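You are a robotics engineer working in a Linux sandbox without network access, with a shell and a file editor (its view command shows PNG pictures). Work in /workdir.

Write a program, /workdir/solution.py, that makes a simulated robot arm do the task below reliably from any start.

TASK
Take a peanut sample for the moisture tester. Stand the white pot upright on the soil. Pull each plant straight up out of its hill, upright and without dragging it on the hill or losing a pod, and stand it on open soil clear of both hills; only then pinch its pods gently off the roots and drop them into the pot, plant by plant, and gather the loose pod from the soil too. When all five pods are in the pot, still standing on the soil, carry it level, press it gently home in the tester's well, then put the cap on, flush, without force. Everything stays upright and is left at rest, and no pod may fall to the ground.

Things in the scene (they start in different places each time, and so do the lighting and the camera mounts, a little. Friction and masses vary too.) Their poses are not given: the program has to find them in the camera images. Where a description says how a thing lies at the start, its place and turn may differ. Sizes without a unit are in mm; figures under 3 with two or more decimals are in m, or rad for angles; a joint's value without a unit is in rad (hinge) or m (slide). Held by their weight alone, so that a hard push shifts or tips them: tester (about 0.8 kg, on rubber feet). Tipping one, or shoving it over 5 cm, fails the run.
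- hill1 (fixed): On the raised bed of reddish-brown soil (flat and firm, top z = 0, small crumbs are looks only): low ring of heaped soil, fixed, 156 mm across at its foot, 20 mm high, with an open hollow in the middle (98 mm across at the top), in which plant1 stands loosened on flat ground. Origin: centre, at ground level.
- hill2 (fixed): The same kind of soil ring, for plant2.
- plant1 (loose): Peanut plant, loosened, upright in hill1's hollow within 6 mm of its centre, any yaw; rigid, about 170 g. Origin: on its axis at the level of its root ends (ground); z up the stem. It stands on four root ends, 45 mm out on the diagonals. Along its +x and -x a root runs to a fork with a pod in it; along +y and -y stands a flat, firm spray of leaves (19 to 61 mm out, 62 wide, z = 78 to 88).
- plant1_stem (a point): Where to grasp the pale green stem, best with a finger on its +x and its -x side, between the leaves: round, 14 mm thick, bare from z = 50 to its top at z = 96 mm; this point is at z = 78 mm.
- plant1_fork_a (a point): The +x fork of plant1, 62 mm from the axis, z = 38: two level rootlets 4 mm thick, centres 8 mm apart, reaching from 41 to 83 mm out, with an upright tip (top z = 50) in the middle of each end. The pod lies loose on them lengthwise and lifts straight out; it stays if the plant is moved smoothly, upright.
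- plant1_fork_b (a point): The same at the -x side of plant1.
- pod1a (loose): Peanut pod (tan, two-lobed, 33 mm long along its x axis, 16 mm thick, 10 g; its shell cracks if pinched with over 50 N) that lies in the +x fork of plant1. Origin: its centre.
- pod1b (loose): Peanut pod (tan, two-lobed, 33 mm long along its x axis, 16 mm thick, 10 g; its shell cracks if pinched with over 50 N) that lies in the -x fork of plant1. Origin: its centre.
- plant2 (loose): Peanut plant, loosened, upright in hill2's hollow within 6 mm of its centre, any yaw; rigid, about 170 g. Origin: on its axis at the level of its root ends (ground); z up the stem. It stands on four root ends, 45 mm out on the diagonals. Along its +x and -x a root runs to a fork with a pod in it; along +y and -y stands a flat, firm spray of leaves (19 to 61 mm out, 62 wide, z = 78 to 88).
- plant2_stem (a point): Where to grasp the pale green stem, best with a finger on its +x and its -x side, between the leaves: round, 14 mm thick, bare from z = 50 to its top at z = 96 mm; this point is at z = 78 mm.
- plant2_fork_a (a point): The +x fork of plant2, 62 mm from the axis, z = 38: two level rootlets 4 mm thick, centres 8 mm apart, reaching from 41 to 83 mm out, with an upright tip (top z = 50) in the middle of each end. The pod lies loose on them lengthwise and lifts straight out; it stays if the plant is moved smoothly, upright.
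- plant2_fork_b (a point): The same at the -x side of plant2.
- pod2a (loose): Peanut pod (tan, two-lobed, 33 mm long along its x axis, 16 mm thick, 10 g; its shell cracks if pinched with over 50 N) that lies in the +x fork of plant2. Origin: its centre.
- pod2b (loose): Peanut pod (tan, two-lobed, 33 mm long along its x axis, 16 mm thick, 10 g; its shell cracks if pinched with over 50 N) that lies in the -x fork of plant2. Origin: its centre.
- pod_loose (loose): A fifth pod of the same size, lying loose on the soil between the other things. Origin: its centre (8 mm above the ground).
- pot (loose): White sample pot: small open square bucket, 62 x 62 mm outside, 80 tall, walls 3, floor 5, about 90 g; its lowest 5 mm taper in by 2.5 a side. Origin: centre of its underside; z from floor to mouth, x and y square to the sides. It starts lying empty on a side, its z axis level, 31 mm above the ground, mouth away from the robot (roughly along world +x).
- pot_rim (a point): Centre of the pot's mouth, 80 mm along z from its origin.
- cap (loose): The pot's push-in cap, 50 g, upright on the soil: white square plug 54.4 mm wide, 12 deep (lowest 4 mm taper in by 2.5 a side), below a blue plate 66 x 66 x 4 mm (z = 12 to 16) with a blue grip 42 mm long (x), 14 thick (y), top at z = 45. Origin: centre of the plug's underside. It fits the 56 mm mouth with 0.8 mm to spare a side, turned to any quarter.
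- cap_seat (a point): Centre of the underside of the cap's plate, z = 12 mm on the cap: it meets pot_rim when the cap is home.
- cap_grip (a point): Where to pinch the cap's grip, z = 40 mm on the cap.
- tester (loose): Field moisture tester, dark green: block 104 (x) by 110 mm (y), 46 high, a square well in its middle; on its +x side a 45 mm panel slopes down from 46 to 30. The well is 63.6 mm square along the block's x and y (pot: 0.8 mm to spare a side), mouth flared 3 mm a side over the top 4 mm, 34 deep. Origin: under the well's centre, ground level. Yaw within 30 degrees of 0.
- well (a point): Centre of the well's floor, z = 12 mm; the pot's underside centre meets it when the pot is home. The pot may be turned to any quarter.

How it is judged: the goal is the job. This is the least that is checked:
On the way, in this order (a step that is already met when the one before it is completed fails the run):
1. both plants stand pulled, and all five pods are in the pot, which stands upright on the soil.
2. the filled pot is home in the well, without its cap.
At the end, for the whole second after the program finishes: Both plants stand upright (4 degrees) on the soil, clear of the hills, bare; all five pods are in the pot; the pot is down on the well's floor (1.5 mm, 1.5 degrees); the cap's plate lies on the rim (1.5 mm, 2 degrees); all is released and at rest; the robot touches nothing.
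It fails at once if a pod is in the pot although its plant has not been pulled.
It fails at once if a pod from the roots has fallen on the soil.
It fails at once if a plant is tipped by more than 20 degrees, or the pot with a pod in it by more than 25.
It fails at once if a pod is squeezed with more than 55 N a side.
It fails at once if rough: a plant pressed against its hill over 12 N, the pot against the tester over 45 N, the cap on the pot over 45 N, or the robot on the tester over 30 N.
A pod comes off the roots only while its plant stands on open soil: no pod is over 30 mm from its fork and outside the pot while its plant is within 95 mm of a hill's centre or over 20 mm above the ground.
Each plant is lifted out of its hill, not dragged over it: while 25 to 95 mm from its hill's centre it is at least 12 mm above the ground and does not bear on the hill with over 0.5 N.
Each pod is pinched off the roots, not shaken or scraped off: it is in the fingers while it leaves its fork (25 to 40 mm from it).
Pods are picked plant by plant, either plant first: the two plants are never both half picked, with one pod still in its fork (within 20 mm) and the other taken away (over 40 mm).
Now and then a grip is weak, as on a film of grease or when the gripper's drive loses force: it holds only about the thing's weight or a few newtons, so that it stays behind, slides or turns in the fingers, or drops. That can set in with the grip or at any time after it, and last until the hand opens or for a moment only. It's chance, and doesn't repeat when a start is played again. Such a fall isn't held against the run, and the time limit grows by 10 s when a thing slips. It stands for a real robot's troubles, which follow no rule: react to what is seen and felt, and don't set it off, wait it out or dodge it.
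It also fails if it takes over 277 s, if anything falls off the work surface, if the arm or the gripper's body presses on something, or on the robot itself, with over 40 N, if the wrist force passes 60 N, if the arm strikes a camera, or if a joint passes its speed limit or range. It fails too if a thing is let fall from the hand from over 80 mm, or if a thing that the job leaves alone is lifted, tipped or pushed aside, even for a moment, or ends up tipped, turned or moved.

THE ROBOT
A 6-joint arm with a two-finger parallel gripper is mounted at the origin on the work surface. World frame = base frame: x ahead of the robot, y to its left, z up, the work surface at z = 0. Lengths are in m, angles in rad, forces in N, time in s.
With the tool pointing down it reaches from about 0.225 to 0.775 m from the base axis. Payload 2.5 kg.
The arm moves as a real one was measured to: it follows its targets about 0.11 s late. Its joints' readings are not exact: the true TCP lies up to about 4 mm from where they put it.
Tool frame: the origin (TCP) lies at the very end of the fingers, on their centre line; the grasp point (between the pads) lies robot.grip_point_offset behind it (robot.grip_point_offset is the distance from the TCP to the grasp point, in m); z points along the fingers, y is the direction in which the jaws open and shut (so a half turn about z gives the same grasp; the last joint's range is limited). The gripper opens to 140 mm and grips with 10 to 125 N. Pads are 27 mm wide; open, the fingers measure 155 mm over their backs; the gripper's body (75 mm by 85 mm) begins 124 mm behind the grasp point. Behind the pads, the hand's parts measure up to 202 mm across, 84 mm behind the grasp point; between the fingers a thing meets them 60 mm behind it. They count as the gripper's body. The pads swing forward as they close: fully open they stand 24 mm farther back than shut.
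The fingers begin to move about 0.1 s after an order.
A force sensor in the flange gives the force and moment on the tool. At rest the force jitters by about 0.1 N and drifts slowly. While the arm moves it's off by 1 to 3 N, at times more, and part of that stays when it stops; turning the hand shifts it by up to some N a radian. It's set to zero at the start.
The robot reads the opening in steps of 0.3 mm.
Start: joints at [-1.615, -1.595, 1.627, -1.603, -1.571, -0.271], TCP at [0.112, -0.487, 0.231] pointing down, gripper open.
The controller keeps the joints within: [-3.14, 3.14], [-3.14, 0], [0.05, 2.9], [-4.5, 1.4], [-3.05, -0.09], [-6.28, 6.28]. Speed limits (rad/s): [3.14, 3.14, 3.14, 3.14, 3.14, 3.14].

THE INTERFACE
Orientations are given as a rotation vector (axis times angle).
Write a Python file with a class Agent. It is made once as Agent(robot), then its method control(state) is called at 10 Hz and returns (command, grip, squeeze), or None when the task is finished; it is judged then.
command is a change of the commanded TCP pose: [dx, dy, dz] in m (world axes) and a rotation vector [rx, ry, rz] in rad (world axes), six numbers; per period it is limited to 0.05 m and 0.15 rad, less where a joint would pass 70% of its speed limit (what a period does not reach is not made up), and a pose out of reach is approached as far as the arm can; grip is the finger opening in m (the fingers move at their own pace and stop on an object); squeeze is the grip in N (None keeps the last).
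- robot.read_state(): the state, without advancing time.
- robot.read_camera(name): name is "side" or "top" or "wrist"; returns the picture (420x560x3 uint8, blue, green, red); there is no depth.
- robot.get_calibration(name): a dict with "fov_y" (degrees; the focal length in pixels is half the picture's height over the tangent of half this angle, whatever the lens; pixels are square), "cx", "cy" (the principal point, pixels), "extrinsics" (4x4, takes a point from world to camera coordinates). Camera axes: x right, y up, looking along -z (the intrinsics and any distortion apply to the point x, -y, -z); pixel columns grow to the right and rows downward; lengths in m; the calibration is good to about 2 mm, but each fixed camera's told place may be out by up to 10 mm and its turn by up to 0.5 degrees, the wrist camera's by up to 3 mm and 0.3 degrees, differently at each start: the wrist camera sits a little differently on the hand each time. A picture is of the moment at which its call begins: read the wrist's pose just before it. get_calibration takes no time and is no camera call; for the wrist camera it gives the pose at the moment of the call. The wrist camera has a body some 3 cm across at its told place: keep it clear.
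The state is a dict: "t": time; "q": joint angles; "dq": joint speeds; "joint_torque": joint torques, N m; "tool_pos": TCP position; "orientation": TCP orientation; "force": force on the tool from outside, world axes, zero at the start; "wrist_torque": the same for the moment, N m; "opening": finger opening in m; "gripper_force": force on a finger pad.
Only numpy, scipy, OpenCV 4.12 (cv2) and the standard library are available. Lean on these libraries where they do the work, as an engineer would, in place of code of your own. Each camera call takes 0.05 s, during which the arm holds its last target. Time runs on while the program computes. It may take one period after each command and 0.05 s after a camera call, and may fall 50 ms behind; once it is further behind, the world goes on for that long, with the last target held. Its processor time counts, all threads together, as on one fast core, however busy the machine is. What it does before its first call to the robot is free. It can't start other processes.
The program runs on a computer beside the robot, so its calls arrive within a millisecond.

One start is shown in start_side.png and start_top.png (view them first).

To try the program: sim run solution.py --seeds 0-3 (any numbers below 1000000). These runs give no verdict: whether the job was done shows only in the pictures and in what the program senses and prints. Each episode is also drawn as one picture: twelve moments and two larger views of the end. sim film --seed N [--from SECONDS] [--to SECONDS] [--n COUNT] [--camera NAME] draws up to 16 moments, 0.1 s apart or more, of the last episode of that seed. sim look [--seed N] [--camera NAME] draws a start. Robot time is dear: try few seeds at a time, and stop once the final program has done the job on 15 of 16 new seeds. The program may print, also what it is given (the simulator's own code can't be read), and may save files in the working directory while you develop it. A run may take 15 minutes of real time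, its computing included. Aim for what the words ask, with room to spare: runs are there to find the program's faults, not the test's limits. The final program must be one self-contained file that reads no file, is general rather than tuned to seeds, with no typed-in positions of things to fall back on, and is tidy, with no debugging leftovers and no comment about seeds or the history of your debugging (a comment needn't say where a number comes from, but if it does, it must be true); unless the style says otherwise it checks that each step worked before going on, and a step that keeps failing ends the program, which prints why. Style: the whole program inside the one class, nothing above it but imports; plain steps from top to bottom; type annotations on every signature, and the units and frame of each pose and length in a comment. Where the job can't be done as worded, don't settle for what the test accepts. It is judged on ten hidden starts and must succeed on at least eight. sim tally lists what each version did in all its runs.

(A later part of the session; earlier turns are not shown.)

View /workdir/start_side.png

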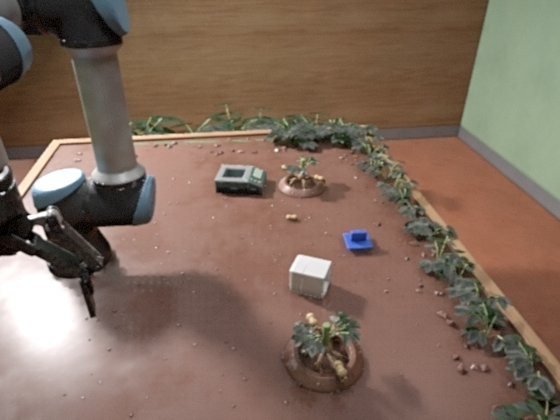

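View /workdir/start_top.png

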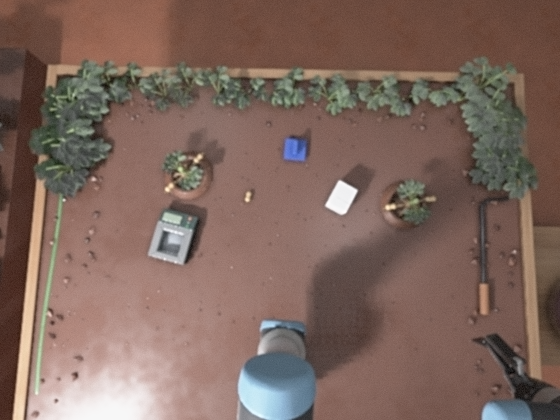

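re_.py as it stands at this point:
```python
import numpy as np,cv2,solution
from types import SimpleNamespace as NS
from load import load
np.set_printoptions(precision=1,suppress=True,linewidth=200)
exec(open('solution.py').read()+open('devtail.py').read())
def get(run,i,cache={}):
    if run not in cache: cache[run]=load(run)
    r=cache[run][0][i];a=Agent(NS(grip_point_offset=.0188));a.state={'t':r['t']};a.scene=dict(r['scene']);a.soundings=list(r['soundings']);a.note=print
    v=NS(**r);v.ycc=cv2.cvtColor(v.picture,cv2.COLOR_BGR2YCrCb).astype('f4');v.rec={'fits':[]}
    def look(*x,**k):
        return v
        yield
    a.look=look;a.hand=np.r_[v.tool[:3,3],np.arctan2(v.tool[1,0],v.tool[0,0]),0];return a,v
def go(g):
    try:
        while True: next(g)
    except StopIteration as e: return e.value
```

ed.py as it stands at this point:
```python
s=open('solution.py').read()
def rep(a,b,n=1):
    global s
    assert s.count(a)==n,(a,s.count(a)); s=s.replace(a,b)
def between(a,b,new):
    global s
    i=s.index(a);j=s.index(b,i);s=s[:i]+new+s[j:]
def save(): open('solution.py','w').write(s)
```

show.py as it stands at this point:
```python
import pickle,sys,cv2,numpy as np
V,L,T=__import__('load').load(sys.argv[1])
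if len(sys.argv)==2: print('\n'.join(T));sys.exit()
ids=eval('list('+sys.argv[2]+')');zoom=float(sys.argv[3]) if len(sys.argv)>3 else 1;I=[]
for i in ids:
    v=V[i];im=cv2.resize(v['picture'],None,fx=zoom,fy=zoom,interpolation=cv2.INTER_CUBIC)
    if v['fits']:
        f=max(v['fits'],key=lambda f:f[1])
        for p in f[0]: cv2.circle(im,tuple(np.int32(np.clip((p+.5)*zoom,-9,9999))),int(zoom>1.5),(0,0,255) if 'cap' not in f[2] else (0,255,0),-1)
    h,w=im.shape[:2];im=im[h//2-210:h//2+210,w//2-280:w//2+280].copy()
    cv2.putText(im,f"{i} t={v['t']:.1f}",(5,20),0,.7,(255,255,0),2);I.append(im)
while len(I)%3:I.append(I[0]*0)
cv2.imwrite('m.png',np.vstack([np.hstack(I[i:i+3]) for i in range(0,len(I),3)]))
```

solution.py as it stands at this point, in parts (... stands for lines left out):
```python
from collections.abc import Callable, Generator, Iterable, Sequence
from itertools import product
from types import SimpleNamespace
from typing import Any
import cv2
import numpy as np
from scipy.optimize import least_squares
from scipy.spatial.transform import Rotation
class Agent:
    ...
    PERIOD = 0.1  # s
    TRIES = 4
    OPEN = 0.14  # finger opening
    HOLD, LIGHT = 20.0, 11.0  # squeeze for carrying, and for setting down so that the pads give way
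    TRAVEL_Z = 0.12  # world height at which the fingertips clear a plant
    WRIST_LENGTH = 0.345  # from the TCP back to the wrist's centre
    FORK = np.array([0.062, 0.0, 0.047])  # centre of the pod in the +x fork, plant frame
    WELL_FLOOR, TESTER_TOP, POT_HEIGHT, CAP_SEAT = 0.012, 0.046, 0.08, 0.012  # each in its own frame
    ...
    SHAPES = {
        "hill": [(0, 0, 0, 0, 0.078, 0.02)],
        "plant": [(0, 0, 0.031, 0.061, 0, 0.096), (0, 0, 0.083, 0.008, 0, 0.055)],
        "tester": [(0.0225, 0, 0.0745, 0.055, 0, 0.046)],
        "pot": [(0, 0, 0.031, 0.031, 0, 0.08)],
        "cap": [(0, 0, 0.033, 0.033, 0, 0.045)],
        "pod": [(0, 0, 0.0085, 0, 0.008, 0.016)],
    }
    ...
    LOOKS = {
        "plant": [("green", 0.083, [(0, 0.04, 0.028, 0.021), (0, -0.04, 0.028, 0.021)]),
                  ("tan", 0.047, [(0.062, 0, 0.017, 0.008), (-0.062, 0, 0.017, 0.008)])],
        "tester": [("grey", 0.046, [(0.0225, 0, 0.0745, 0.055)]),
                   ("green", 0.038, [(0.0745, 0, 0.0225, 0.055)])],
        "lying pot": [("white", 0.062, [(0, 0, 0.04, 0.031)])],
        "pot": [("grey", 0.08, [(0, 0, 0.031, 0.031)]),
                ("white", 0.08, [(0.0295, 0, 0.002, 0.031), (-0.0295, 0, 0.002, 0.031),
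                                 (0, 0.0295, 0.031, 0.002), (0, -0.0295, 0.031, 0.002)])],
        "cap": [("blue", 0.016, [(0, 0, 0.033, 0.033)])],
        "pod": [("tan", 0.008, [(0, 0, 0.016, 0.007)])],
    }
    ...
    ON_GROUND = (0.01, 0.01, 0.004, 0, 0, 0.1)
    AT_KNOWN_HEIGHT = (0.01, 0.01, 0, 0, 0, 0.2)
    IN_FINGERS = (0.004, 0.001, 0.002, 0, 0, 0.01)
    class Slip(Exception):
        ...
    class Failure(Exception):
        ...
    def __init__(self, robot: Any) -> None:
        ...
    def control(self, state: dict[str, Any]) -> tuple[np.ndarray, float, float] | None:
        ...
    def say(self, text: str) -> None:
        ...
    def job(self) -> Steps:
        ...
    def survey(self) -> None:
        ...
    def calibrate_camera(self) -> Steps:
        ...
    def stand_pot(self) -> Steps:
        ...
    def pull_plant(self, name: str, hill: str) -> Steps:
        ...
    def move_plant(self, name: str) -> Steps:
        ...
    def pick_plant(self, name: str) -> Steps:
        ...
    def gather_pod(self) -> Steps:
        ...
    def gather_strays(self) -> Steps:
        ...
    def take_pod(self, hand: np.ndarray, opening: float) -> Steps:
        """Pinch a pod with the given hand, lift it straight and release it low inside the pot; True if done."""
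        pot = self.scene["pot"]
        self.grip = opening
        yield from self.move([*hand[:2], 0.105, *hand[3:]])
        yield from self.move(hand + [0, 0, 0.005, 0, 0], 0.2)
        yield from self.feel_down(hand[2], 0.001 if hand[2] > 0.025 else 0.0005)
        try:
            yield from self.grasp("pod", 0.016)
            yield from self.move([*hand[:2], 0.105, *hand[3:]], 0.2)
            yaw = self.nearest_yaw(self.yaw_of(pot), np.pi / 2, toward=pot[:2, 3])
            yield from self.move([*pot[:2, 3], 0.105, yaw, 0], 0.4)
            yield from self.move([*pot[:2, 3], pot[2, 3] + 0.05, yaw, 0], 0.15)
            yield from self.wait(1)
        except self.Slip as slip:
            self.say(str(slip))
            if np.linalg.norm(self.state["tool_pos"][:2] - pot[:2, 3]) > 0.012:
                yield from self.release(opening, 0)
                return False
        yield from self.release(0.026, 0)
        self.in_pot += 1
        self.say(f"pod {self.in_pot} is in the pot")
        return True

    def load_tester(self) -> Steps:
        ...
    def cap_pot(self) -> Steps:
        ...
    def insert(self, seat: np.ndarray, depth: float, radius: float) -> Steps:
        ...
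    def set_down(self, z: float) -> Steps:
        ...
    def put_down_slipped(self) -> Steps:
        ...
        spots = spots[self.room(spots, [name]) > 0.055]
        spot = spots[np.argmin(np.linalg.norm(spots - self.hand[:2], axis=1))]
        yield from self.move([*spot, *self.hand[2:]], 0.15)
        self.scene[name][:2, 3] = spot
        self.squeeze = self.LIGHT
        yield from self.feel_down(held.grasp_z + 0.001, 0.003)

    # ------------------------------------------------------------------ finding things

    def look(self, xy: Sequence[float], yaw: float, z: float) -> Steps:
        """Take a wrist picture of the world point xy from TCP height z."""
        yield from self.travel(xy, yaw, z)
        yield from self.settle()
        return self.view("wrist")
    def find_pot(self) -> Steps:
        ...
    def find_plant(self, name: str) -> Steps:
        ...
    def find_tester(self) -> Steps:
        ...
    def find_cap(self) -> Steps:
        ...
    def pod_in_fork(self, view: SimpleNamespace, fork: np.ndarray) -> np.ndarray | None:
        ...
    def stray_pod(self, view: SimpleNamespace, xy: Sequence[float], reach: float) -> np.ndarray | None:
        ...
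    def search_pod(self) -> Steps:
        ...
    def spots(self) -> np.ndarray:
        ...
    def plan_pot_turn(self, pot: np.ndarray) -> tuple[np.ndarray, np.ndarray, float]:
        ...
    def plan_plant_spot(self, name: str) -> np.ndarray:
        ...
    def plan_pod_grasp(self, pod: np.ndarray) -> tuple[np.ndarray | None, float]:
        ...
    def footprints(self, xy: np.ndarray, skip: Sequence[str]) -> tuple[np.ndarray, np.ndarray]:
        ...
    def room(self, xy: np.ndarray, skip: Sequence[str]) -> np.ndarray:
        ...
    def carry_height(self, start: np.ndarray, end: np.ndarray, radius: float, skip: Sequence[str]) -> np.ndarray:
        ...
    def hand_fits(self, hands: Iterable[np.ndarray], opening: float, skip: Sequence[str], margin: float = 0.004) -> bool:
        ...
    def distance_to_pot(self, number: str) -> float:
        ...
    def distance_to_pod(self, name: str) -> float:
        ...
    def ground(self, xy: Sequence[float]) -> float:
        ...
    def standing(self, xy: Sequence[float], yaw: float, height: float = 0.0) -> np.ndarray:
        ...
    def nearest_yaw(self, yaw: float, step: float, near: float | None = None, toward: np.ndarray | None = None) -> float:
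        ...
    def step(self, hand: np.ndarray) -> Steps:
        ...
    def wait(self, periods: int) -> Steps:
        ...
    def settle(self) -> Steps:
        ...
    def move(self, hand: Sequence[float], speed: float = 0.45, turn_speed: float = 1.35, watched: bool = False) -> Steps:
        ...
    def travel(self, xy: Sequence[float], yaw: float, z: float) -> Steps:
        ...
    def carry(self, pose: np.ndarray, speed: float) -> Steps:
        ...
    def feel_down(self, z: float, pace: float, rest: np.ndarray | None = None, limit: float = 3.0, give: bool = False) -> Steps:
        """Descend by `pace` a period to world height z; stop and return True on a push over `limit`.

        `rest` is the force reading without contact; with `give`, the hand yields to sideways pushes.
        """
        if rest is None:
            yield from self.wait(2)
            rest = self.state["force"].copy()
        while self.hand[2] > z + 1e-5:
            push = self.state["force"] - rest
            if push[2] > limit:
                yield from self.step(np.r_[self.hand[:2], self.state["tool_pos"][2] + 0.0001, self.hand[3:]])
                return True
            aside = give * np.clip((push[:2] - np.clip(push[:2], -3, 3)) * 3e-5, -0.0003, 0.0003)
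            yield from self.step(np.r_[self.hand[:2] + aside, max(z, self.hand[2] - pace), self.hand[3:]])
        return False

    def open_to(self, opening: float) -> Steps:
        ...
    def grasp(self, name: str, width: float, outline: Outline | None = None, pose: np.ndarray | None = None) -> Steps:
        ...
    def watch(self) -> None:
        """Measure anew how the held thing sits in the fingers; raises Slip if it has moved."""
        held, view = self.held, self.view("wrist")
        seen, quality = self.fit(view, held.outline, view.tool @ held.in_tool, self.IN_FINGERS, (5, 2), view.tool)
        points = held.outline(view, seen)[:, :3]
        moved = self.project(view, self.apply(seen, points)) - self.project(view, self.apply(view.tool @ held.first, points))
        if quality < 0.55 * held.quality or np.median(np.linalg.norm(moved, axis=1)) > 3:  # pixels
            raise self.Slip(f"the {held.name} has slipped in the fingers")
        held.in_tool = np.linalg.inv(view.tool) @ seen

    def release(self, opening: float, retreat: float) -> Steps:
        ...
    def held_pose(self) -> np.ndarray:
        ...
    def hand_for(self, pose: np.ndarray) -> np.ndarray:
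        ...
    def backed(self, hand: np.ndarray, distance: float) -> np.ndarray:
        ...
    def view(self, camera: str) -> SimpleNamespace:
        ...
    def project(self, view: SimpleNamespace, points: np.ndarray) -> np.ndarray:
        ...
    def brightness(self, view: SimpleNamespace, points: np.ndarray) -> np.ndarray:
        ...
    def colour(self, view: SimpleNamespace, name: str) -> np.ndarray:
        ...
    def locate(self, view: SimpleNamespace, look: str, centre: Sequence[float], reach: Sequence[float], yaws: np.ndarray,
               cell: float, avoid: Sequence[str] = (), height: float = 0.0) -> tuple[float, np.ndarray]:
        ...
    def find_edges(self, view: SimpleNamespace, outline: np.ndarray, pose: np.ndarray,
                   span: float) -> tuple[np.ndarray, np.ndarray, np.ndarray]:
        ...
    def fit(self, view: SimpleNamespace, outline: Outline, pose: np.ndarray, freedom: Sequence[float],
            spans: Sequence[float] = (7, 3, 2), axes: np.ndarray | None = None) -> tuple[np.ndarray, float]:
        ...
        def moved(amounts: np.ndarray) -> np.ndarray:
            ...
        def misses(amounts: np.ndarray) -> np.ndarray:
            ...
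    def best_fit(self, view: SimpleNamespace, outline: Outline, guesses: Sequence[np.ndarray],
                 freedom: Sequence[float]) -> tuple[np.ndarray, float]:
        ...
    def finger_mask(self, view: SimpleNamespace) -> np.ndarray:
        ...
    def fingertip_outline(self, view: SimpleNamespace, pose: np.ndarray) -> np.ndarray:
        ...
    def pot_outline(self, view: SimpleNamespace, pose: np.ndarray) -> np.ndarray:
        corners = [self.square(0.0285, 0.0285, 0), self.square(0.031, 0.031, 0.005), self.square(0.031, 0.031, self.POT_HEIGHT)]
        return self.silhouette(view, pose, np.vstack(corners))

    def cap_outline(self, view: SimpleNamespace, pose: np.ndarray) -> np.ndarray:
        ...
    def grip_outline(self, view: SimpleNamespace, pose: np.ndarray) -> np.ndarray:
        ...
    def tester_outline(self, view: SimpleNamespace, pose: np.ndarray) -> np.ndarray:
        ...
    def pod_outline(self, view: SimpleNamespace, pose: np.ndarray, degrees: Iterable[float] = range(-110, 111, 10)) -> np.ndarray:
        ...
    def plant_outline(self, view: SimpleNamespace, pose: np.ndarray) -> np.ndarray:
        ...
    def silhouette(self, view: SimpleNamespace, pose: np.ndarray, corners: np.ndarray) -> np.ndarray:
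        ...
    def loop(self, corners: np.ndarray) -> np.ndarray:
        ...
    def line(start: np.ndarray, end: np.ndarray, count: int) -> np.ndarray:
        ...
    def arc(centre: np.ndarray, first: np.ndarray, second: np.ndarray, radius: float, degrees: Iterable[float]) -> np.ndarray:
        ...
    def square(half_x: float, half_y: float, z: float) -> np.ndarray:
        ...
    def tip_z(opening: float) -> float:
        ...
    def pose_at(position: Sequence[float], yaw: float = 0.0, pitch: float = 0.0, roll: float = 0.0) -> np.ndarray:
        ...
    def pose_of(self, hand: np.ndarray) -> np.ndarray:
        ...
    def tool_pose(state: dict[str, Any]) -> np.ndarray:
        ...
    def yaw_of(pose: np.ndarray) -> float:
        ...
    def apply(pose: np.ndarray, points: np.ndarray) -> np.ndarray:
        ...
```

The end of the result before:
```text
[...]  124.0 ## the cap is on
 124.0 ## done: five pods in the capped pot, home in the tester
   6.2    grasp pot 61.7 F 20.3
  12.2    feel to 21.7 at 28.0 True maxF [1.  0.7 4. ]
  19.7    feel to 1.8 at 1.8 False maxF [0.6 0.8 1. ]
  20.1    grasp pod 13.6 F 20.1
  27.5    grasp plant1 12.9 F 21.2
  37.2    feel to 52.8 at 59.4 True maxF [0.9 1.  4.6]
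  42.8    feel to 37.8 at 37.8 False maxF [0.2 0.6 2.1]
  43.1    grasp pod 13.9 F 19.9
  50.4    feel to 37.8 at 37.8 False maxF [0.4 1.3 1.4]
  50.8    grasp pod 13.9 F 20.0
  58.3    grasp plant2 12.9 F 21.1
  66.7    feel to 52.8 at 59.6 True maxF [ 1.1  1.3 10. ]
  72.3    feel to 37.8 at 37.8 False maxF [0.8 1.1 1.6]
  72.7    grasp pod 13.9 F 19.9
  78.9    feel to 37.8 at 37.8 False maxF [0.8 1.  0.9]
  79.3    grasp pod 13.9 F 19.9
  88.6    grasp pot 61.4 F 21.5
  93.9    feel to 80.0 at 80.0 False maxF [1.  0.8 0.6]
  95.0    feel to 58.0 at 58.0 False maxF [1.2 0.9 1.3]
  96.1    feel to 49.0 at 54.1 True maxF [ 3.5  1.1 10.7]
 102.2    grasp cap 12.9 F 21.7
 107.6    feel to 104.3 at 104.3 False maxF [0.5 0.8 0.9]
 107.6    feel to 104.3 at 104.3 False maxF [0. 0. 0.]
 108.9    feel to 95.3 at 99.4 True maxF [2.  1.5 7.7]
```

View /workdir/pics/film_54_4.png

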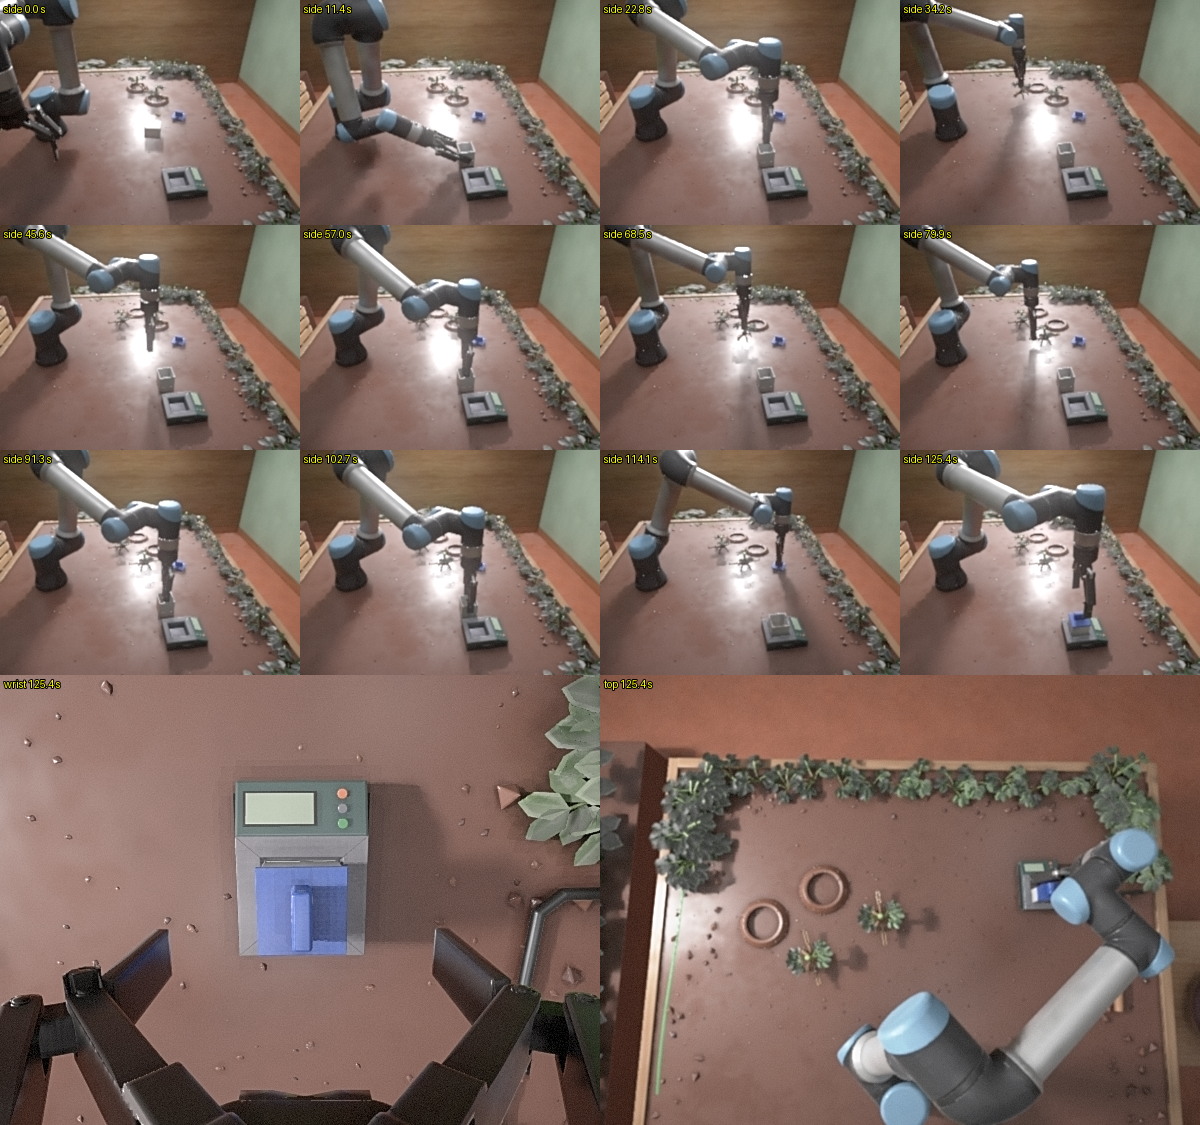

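```bash
cd /workdir; python3 -c "
from re_ import *
for k,a,b in (2,80.6,82.6),(5,72,73.3),(4,96.4,98.8),(2,95.5,96.8):
  V,L,T=load(k);print()
  for st,h,g,sq in L:
    if a<st['t']<b: print(round(st['t'],2),h[:3]*1e3,st['tool_pos']*1e3,st['force'],round(st['opening']*1e3,1),round(st['gripper_force'],1),g)
"; sim film --seed 2 --from 81.2 --to 82.6 --n 8 --camera wrist
```

```text

80.62 [481.4 142.2 106.8] [460.6 160.3 106.9] [-2.2  3.  -0.9] 13.9 19.9 0.0
80.72 [500.5 126.1 106.8] [480.9 143.  106.9] [-3.   1.7 -1.1] 13.9 19.9 0.0
80.82 [516.2 112.8 106.8] [499.6 127.1 106.8] [-2.1  1.   0.8] 13.9 19.9 0.0
80.92 [526.8 103.8 106.8] [514.9 114.  106.8] [-0.3  0.2  0.4] 13.9 19.9 0.0
81.02 [530.8 100.5 106.8] [525.2 105.1 106.7] [-1.5  1.3  0.1] 13.9 19.9 0.0
81.12 [530.8 100.5 103.7] [529.8 101.2 106.1] [-0.2  0.6  0.3] 13.9 19.9 0.0
81.22 [530.8 100.5  95.7] [530.7 100.5 102.6] [-1.2  1.2  1.7] 13.9 19.9 0.0
81.32 [530.8 100.5  84.7] [530.9 100.4  95.1] [-1.2  2.   0.8] 13.9 19.9 0.0
81.42 [530.8 100.5  72.8] [530.9 100.4  84.6] [-0.7  2.1  1.1] 13.9 19.9 0.0
81.52 [530.8 100.5  61.9] [530.8 100.4  73.1] [-0.3  2.7 -0. ] 13.9 19.9 0.0
81.62 [530.8 100.5  53.9] [531.3 100.4  63.1] [-1.9  1.  31.4] 13.9 22.4 0.0
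81.72 [530.8 100.5  50.8] [531.8 100.3  56.4] [-1.8  1.  -1.6] 13.9 20.9 0.0
81.82 [530.8 100.5  50.8] [530.6 100.4  51.6] [-1.4  1.  -0.7] 13.9 21.0 0.0
81.92 [530.8 100.5  50.8] [530.7 100.4  50.8] [-0.9  1.1  0.1] 13.9 21.0 0.026
82.02 [530.8 100.5  50.8] [530.7 100.5  50.8] [-1.   1.3  0.3] 25.8 0.0 0.026
82.12 [530.8 100.5  54.9] [530.6 100.5  51.5] [-0.9  1.  -0.9] 26.1 0.0 0.026
82.22 [530.8 100.5  65.3] [530.5 100.5  56. ] [-1.2  1.4 -0.9] 26.1 0.0 0.026
82.32 [530.8 100.5  78.8] [530.6 100.4  65.8] [-0.9  0.6 -0.3] 26.1 0.0 0.026
82.42 [530.8 100.5  92.2] [530.8 100.4  78.6] [-1.6  0.8 -0.8] 26.1 0.0 0.026
82.52 [530.8 100.5 102.6] [530.9 100.4  91.5] [-1.5  0.8  0. ] 26.1 0.0 0.026

72.06 [274.3 312.8  37.7] [274.3 312.8  38.7] [ 3.  -1.5  0.3] 33.9 0.0 0.034
72.16 [274.3 312.8  36.7] [274.3 312.8  37.7] [ 3.  -1.2  0.4] 33.9 0.0 0.034
72.26 [274.3 312.8  36.7] [274.2 312.8  36.9] [ 3.2 -1.   0.4] 33.9 0.0 0.034
72.36 [274.3 312.8  36.7] [274.2 312.8  36.7] [ 3.2 -1.7  0.8] 33.9 0.0 0.0
72.46 [274.3 312.8  36.7] [274.3 312.8  36.7] [ 3.  -1.1  1.9] 13.9 20.5 0.0
72.56 [274.3 312.8  36.7] [274.3 312.8  36.7] [ 2.8 -1.8  1.3] 13.9 19.9 0.0
72.66 [274.3 312.8  40.5] [274.2 312.7  37.4] [ 2.8 -1.3  0. ] 13.9 19.9 0.0
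72.76 [274.3 312.8  50.3] [274.1 312.7  41.6] [ 2.4 -2.3 -0.7] 15.6 2.0 0.0
72.86 [274.3 312.8  63.8] [274.1 312.7  51. ] [ 1.9 -1.8 -0.8] 15.6 0.0 0.0
72.96 [274.3 312.8  78.5] [274.3 312.8  63.9] [ 1.4 -2.4 -0.5] 0.7 0.0 0.0
73.06 [274.3 312.8  78.5] [274.7 313.   75.5] [ 2.1 -0.7  1.8] 0.0 0.0 0.034
73.16 [274.3 312.8  78.5] [274.5 312.9  78.2] [ 2.6 -1.9  0.2] 22.4 0.0 0.034
73.26 [274.3 312.8  78.5] [274.3 312.8  78.5] [ 2.7 -1.8 -0.5] 33.9 0.0 0.034

96.45 [ 528.4 -259.9   41.2] [ 528.5 -260.    41.3] [ 4.1 -0.6  1.7] 61.4 22.0 0.0
96.6 [ 528.4 -259.9   43.2] [ 528.3 -259.8   41.5] [ 3.7 -0.3 -1.6] 61.4 21.7 0.0
96.7 [ 528.4 -259.9   47.8] [ 528.2 -259.7   43.5] [ 3.9 -0.7 -2.1] 61.4 21.7 0.0
96.8 [ 528.4 -259.9   52.3] [ 528.3 -259.8   47.6] [ 3.6 -1.2 -2. ] 61.4 21.7 0.0
96.9 [ 528.4 -259.9   54.3] [ 528.4 -259.9   51.6] [ 4.1 -0.5 -2.2] 61.4 21.7 0.0
97.05 [ 529.  -263.    54.3] [ 528.5 -260.5   54.1] [ 3.8 -0.1 -2.4] 61.4 21.7 0.0
97.15 [ 530.4 -270.4   54.3] [ 529.1 -263.8   54.2] [ 3.8  1.  -1.2] 61.4 21.7 0.0
97.25 [ 532.1 -279.3   54.2] [ 530.4 -270.6   54.2] [ 4.4  0.4 -2. ] 61.4 21.8 0.0
97.35 [ 533.5 -286.8   54.2] [ 532.  -278.9   54. ] [ 3.5 -0.4 -2.3] 61.0 29.6 0.0
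97.45 [ 534.1 -289.9   54.1] [ 533.2 -285.7   54. ] [ 3.1 -1.  -1.5] 61.0 29.6 0.0
97.6 [ 534.1 -289.9   54.1] [ 533.9 -289.6   53.9] [ 4.  -0.8 -1.2] 61.0 29.6 0.0
97.7 [ 534.1 -289.9   54.1] [ 534.  -289.8   53.9] [ 4.  -0.4 -1.2] 61.0 29.6 0.0
97.8 [ 534.1 -289.9   54.1] [ 534.  -289.8   54. ] [ 3.9 -0.4 -1.1] 61.0 29.6 0.0
97.9 [ 534.1 -289.9   54.1] [ 534.  -289.8   54. ] [ 3.9 -0.6 -1.3] 61.0 29.6 0.0
98.0 [ 534.1 -289.9   52.1] [ 534.  -289.8   53.6] [ 4.1 -0.5 -0.8] 61.0 29.6 0.0
98.1 [ 534.1 -289.9   50.1] [ 534.  -289.8   52. ] [ 4.1 -0.9 -1. ] 61.0 29.6 0.0
98.2 [ 534.1 -289.9   48.1] [ 534.  -289.8   50. ] [ 4.3 -0.4 -0.7] 61.0 29.6 0.0
98.3 [ 534.1 -289.9   46.1] [ 534.  -289.8   48. ] [ 3.2 -0.1 -1.2] 61.0 29.6 0.0
98.4 [ 534.1 -289.9   44.1] [ 534.4 -290.    46.9] [-1.2  3.1 23.2] 61.0 31.8 0.0
98.5 [ 534.1 -289.9   47. ] [ 534.8 -290.2   46.9] [-0.2  2.1 19.1] 61.0 31.5 0.0
98.6 [ 534.1 -289.9   47. ] [ 534.4 -290.1   47.2] [ 4.5 -1.2  1.8] 61.0 29.9 0.085
98.7 [ 534.1 -289.9   47. ] [ 534.1 -289.9   47. ] [ 3.3 -0.8  0.6] 83.1 0.0 0.085

95.53 [598.7 225.   55.5] [598.6 225.   55.8] [ 0.2  0.2 -1.2] 61.4 21.4 0.0
95.63 [598.7 225.   55. ] [598.6 225.   55.3] [ 0.1  0.5 -1.4] 61.4 21.4 0.0
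95.73 [598.7 225.   54.5] [598.6 225.   54.8] [-0.3 -0.2 -1.2] 61.4 21.4 0.0
95.83 [598.7 225.   54. ] [598.6 225.   54.3] [-0.5 -0.5 -1.1] 61.4 21.4 0.0
95.93 [598.7 225.   53.5] [598.7 225.   54.1] [-1.9 -0.2  5. ] 61.4 21.8 0.0
96.03 [598.7 225.   53. ] [598.9 225.1  54. ] [-3.2 -0.5 10. ] 61.4 22.1 0.0
96.13 [598.7 225.   54.1] [598.9 225.1  54. ] [-2.  -0.5  7.5] 61.4 22.0 0.0
96.23 [598.7 225.   54.1] [598.9 225.   54.1] [ 0.6 -0.7  1.1] 61.4 21.5 0.085
96.33 [598.7 225.   54.1] [598.8 225.   54.1] [ 0.  -0.9 -0.1] 83.1 0.0 0.085
96.43 [598.7 225.   54.1] [598.7 225.   54.1] [ 0.2 -0.8  0.1] 85.1 0.0 0.085
96.53 [598.7 225.   59.3] [598.6 225.   55. ] [ 0.  -0.4 -0.8] 85.1 0.0 0.085
96.63 [598.7 225.   71.9] [598.5 225.   60.6] [ 0.   0.1 -1.8] 85.1 0.0 0.085
96.73 [598.7 225.   86.9] [598.6 225.   72.3] [-0.  -0.1 -1. ] 85.1 0.0 0.085
picture: /workdir/pics/part_0_2.png
```

View /workdir/pics/part_0_2.png

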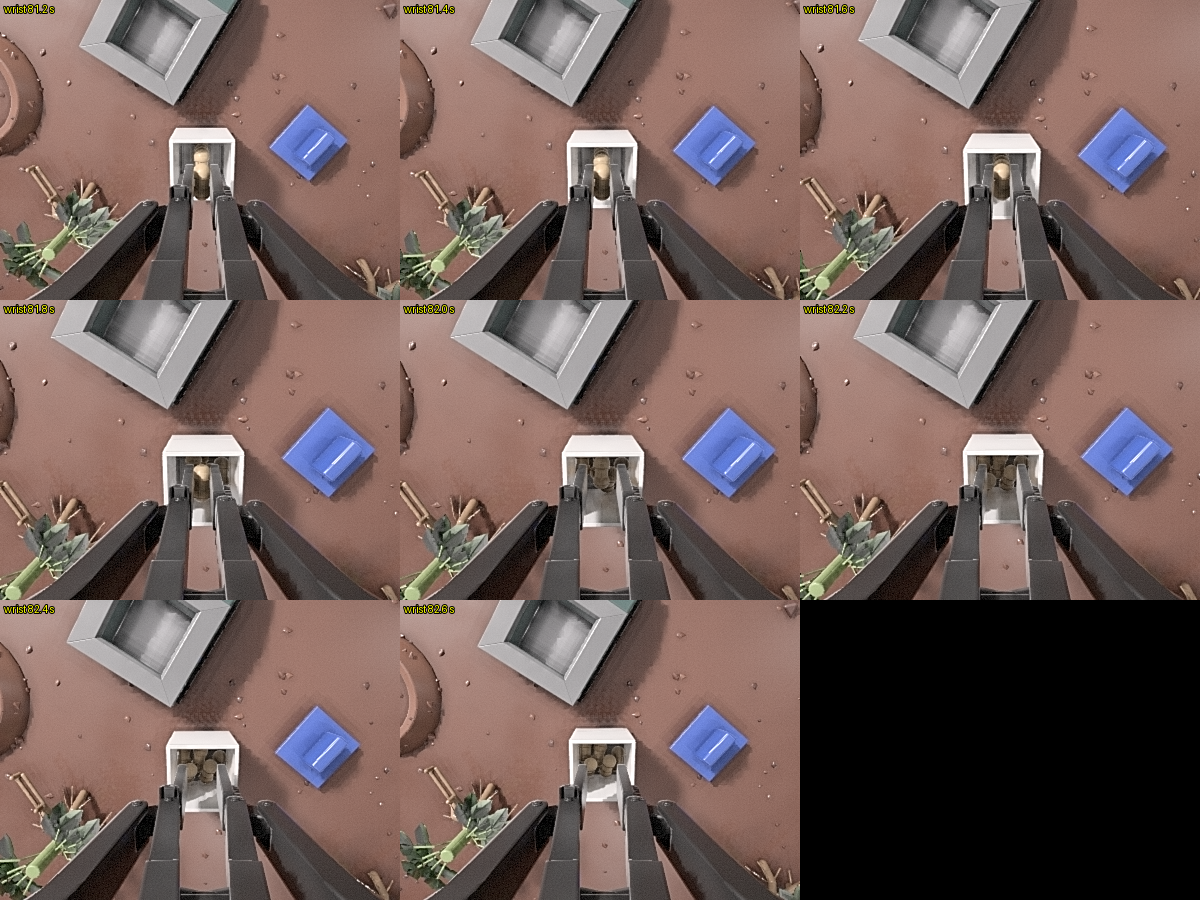

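```bash
cd /workdir; python3 - <<'E'
from ed import *
rep('''            yaw = self.nearest_yaw(self.yaw_of(pot), np.pi / 2, self.hand[3])
            yield from self.move([*pot[:2, 3], clear_z, yaw, 0], 0.28)
            yield from self.move([*pot[:2, 3], self.ground(pot[:2, 3]) + 0.052, yaw, 0], 0.15)
''','''            yaw = self.nearest_yaw(self.yaw_of(pot), np.pi, self.hand[3])
            yield from self.move([*drop, clear_z, yaw, 0], 0.28)
            yield from self.move([*drop, self.ground(drop) + 0.048 + 0.003 * self.in_pot, yaw, 0], 0.12)
''')
rep('''        yield from self.reach(hand + [0, 0, 0.004, 0, 0], opening)
''','''        # Pods go in side by side, or they pile up into a tower; one held by its ends leaves no room for that.
        by_ends = opening > 0.04
        drop = self.apply(pot, np.array([0, 0 if by_ends else 0.0075 * (-1) ** self.in_pot, 0]))[:2]
        yield from self.reach(hand + [0, 0, 0.004, 0, 0], opening)
''')
rep("np.linalg.norm(lost_at - pot[:2, 3]) > 0.005:","np.linalg.norm(lost_at - drop) > 0.005:")
rep("yield from self.release(0.026)","yield from self.release(max(self.held.width + 0.003, 0.021))")
between("        if self.hand[2] > held.grasp_z + 0.003:","    # ------------------------------------------------------------------ finding",'''        if self.hand[2] < held.grasp_z + 0.002:
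            return
        yield from self.move([*self.nearest_spot(self.hand[:2], 0.048, [held.name]), *self.hand[2:]], 0.15)
        measured = self.measure_held(self.view("wrist"))
        _, _, half_x, half_y, _, height = self.SHAPES[held.name][0]
        corners = np.vstack([self.square(half_x, half_y, z) for z in (0, height)])
        ground = self.ground(self.hand[:2])
        touch_z = max(self.hand[2] - self.apply(self.held_pose(), corners)[:, 2].min() + ground, ground + 0.016)
        if measured:
            yield from self.set_down(min(touch_z, self.hand[2] - 0.004))
        else:
            yield from self.feel_down(touch_z - 0.002, 0.0012)

''')
rep('''        self.measure_held(self.view("wrist"))
        home =''','''        if not self.measure_held(self.view("wrist")):
            yield from self.move(self.hand + [0, 0, 0.015, 0, 0], 0.08)
            raise self.Slip(f"{held.name} has turned in the fingers")
        home =''')
rep('''view: SimpleNamespace) -> None:
        """Measure anew how the pot or the cap sits in the fingers, even if it has slid."""''','''view: SimpleNamespace) -> bool:
        """Measure anew how the pot or the cap sits in the fingers, even if it has slid; False if it cannot be."""''')
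rep('''                return
        raise self.Slip(f"{held.name} has turned in the fingers")
''','''                return True
        return False
''')
rep('''        if kind in ("pot", "cap"):
            held.outline = self.pot_outline if kind == "pot" else self.cap_outline
''','''        if kind in ("pot", "cap"):
''')
rep('''guarded=True, firm=kind != "pod", tolerance=tolerance)''','''guarded=True, firm=kind != "pod", tolerance=tolerance, quality=1.0,
                                           outline=self.pot_outline if kind == "pot" else self.cap_outline)''')
rep("quality < 0.55 * held.quality","quality < 0.45 * held.quality")
rep('''        return self.silhouette(view, pose, np.vstack(corners))
''','''        outline = self.silhouette(view, pose, np.vstack(corners))
        points, tester = self.apply(pose, outline[:, :3]), self.scene["tester"]
        in_well = np.linalg.norm(pose[:2, 3] - tester[:2, 3]) < 0.015
        return outline[points[:, 2] > tester[2, 3] + self.TESTER_TOP] if in_well and pose[2, 3] < 0.03 else outline
''')
rep("tester if quality > 0.7","tester if quality > 0.65")
save()
E
python3 -c "
from re_ import *
I=[]
for k in 2,3,4,5:
  V=load(k)[0]
  i=[j for j,v in enumerate(V) if any('tester' in f[2] for f in v['fits'])][0];j=[j for j,v in enumerate(V) if any('pot' in f[2] for f in v['fits'])][-1]
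  a,v=get(k,j);a.read_pot(v,'pot',a.scene['tester'][:2,3],.07)
  for w in V[i],dict(picture=v.picture,fits=v.rec['fits']):
    f=max(w['fits'],key=lambda f:f[1]);im=cv2.resize(w['picture'],None,fx=3,fy=3,interpolation=cv2.INTER_CUBIC)
    for p in f[0]: cv2.circle(im,tuple(np.int32((p+.5)*3)),1,(0,0,255),-1)
    I.append(cv2.getRectSubPix(im,(480,480),tuple(map(int,f[0].mean(0)*3))))
cv2.imwrite('m.png',np.vstack([np.hstack(I[::2]),np.hstack(I[1::2])]))
" | grep fit;  python3 show.py 3 | grep -E "feel" | tail -6
```

View /workdir/m.png

```text
   fit pot q=0.15  [529.6 200.4  17. ] yaw -92.3 z [ -4.1 -99.9   0. ]
   fit pot q=0.10  [529.2 113.1  40.6] yaw 87.3 z [ 4.7 99.9  0. ]
   fit pot q=0.09  [533.5 154.3  -2.2] yaw 8.3 z [  0.   0. 100.]
   fit pot q=0.98  [599.3 224.1  11.1] yaw 9.2 z [  0.   0. 100.]
   fit pot q=0.68  [594.2 212.4  45.5] yaw 9.1 z [  0.   0. 100.]
   fit pot q=0.10  [518.2 239.4 -24.6] yaw 77.0 z [22.6 97.4  0. ]
   fit pot q=0.14  [550.3 310.   -7.9] yaw -111.4 z [-36.5 -93.1   0. ]
   fit pot q=0.17  [542.1 133.4 -45.3] yaw 42.7 z [  0.   0. 100.]
   fit pot q=0.97  [624.6 200.1  11.3] yaw -22.2 z [  0.   0. 100.]
   fit pot q=0.60  [643.  201.6  52.1] yaw 68.1 z [  0.   0. 100.]
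   fit pot q=0.06  [ 481.9 -432.9    7.2] yaw -93.6 z [ -6.2 -99.8   0. ]
   fit pot q=0.09  [ 482.7 -518.6   10. ] yaw 101.9 z [-20.6  97.9   0. ]
   fit pot q=0.15  [ 486.8 -471.5   -8.3] yaw 2.0 z [  0.   0. 100.]
   fit pot q=0.97  [ 554.6 -395.4   10.5] yaw 2.6 z [  0.   0. 100.]
   fit pot q=0.66  [ 576.1 -388.    65.1] yaw 2.7 z [  0.   0. 100.]
   fit pot q=0.29  [493.2 109.6   3.2] yaw 28.5 z [87.9 47.7  0. ]
   fit pot q=0.21  [571.5 142.9  28.5] yaw -151.4 z [-87.8 -47.8   0. ]
   fit pot q=0.18  [548.8 262.8  10.1] yaw 28.6 z [  0.   0. 100.]
   fit pot q=0.98  [610.2 197.1  10.9] yaw 28.8 z [  0.   0. 100.]
   fit pot q=0.42  [648.4 211.7  25.5] yaw 28.7 z [  0.   0. 100.]
  93.2    feel to 80.0 at 80.0 False maxF [0.6 1.4 1.6]
  94.3    feel to 58.0 at 58.0 False maxF [1.8 2.9 2.5]
  95.2    feel to 49.0 at 54.6 True maxF [2.4 0.8 5. ]
 107.0    feel to 102.1 at 102.1 False maxF [1.1 0.6 1.4]
 107.0    feel to 102.1 at 102.1 False maxF [0. 0. 0.]
 108.0    feel to 93.1 at 98.5 True maxF [1.7 0.8 5.4]
```

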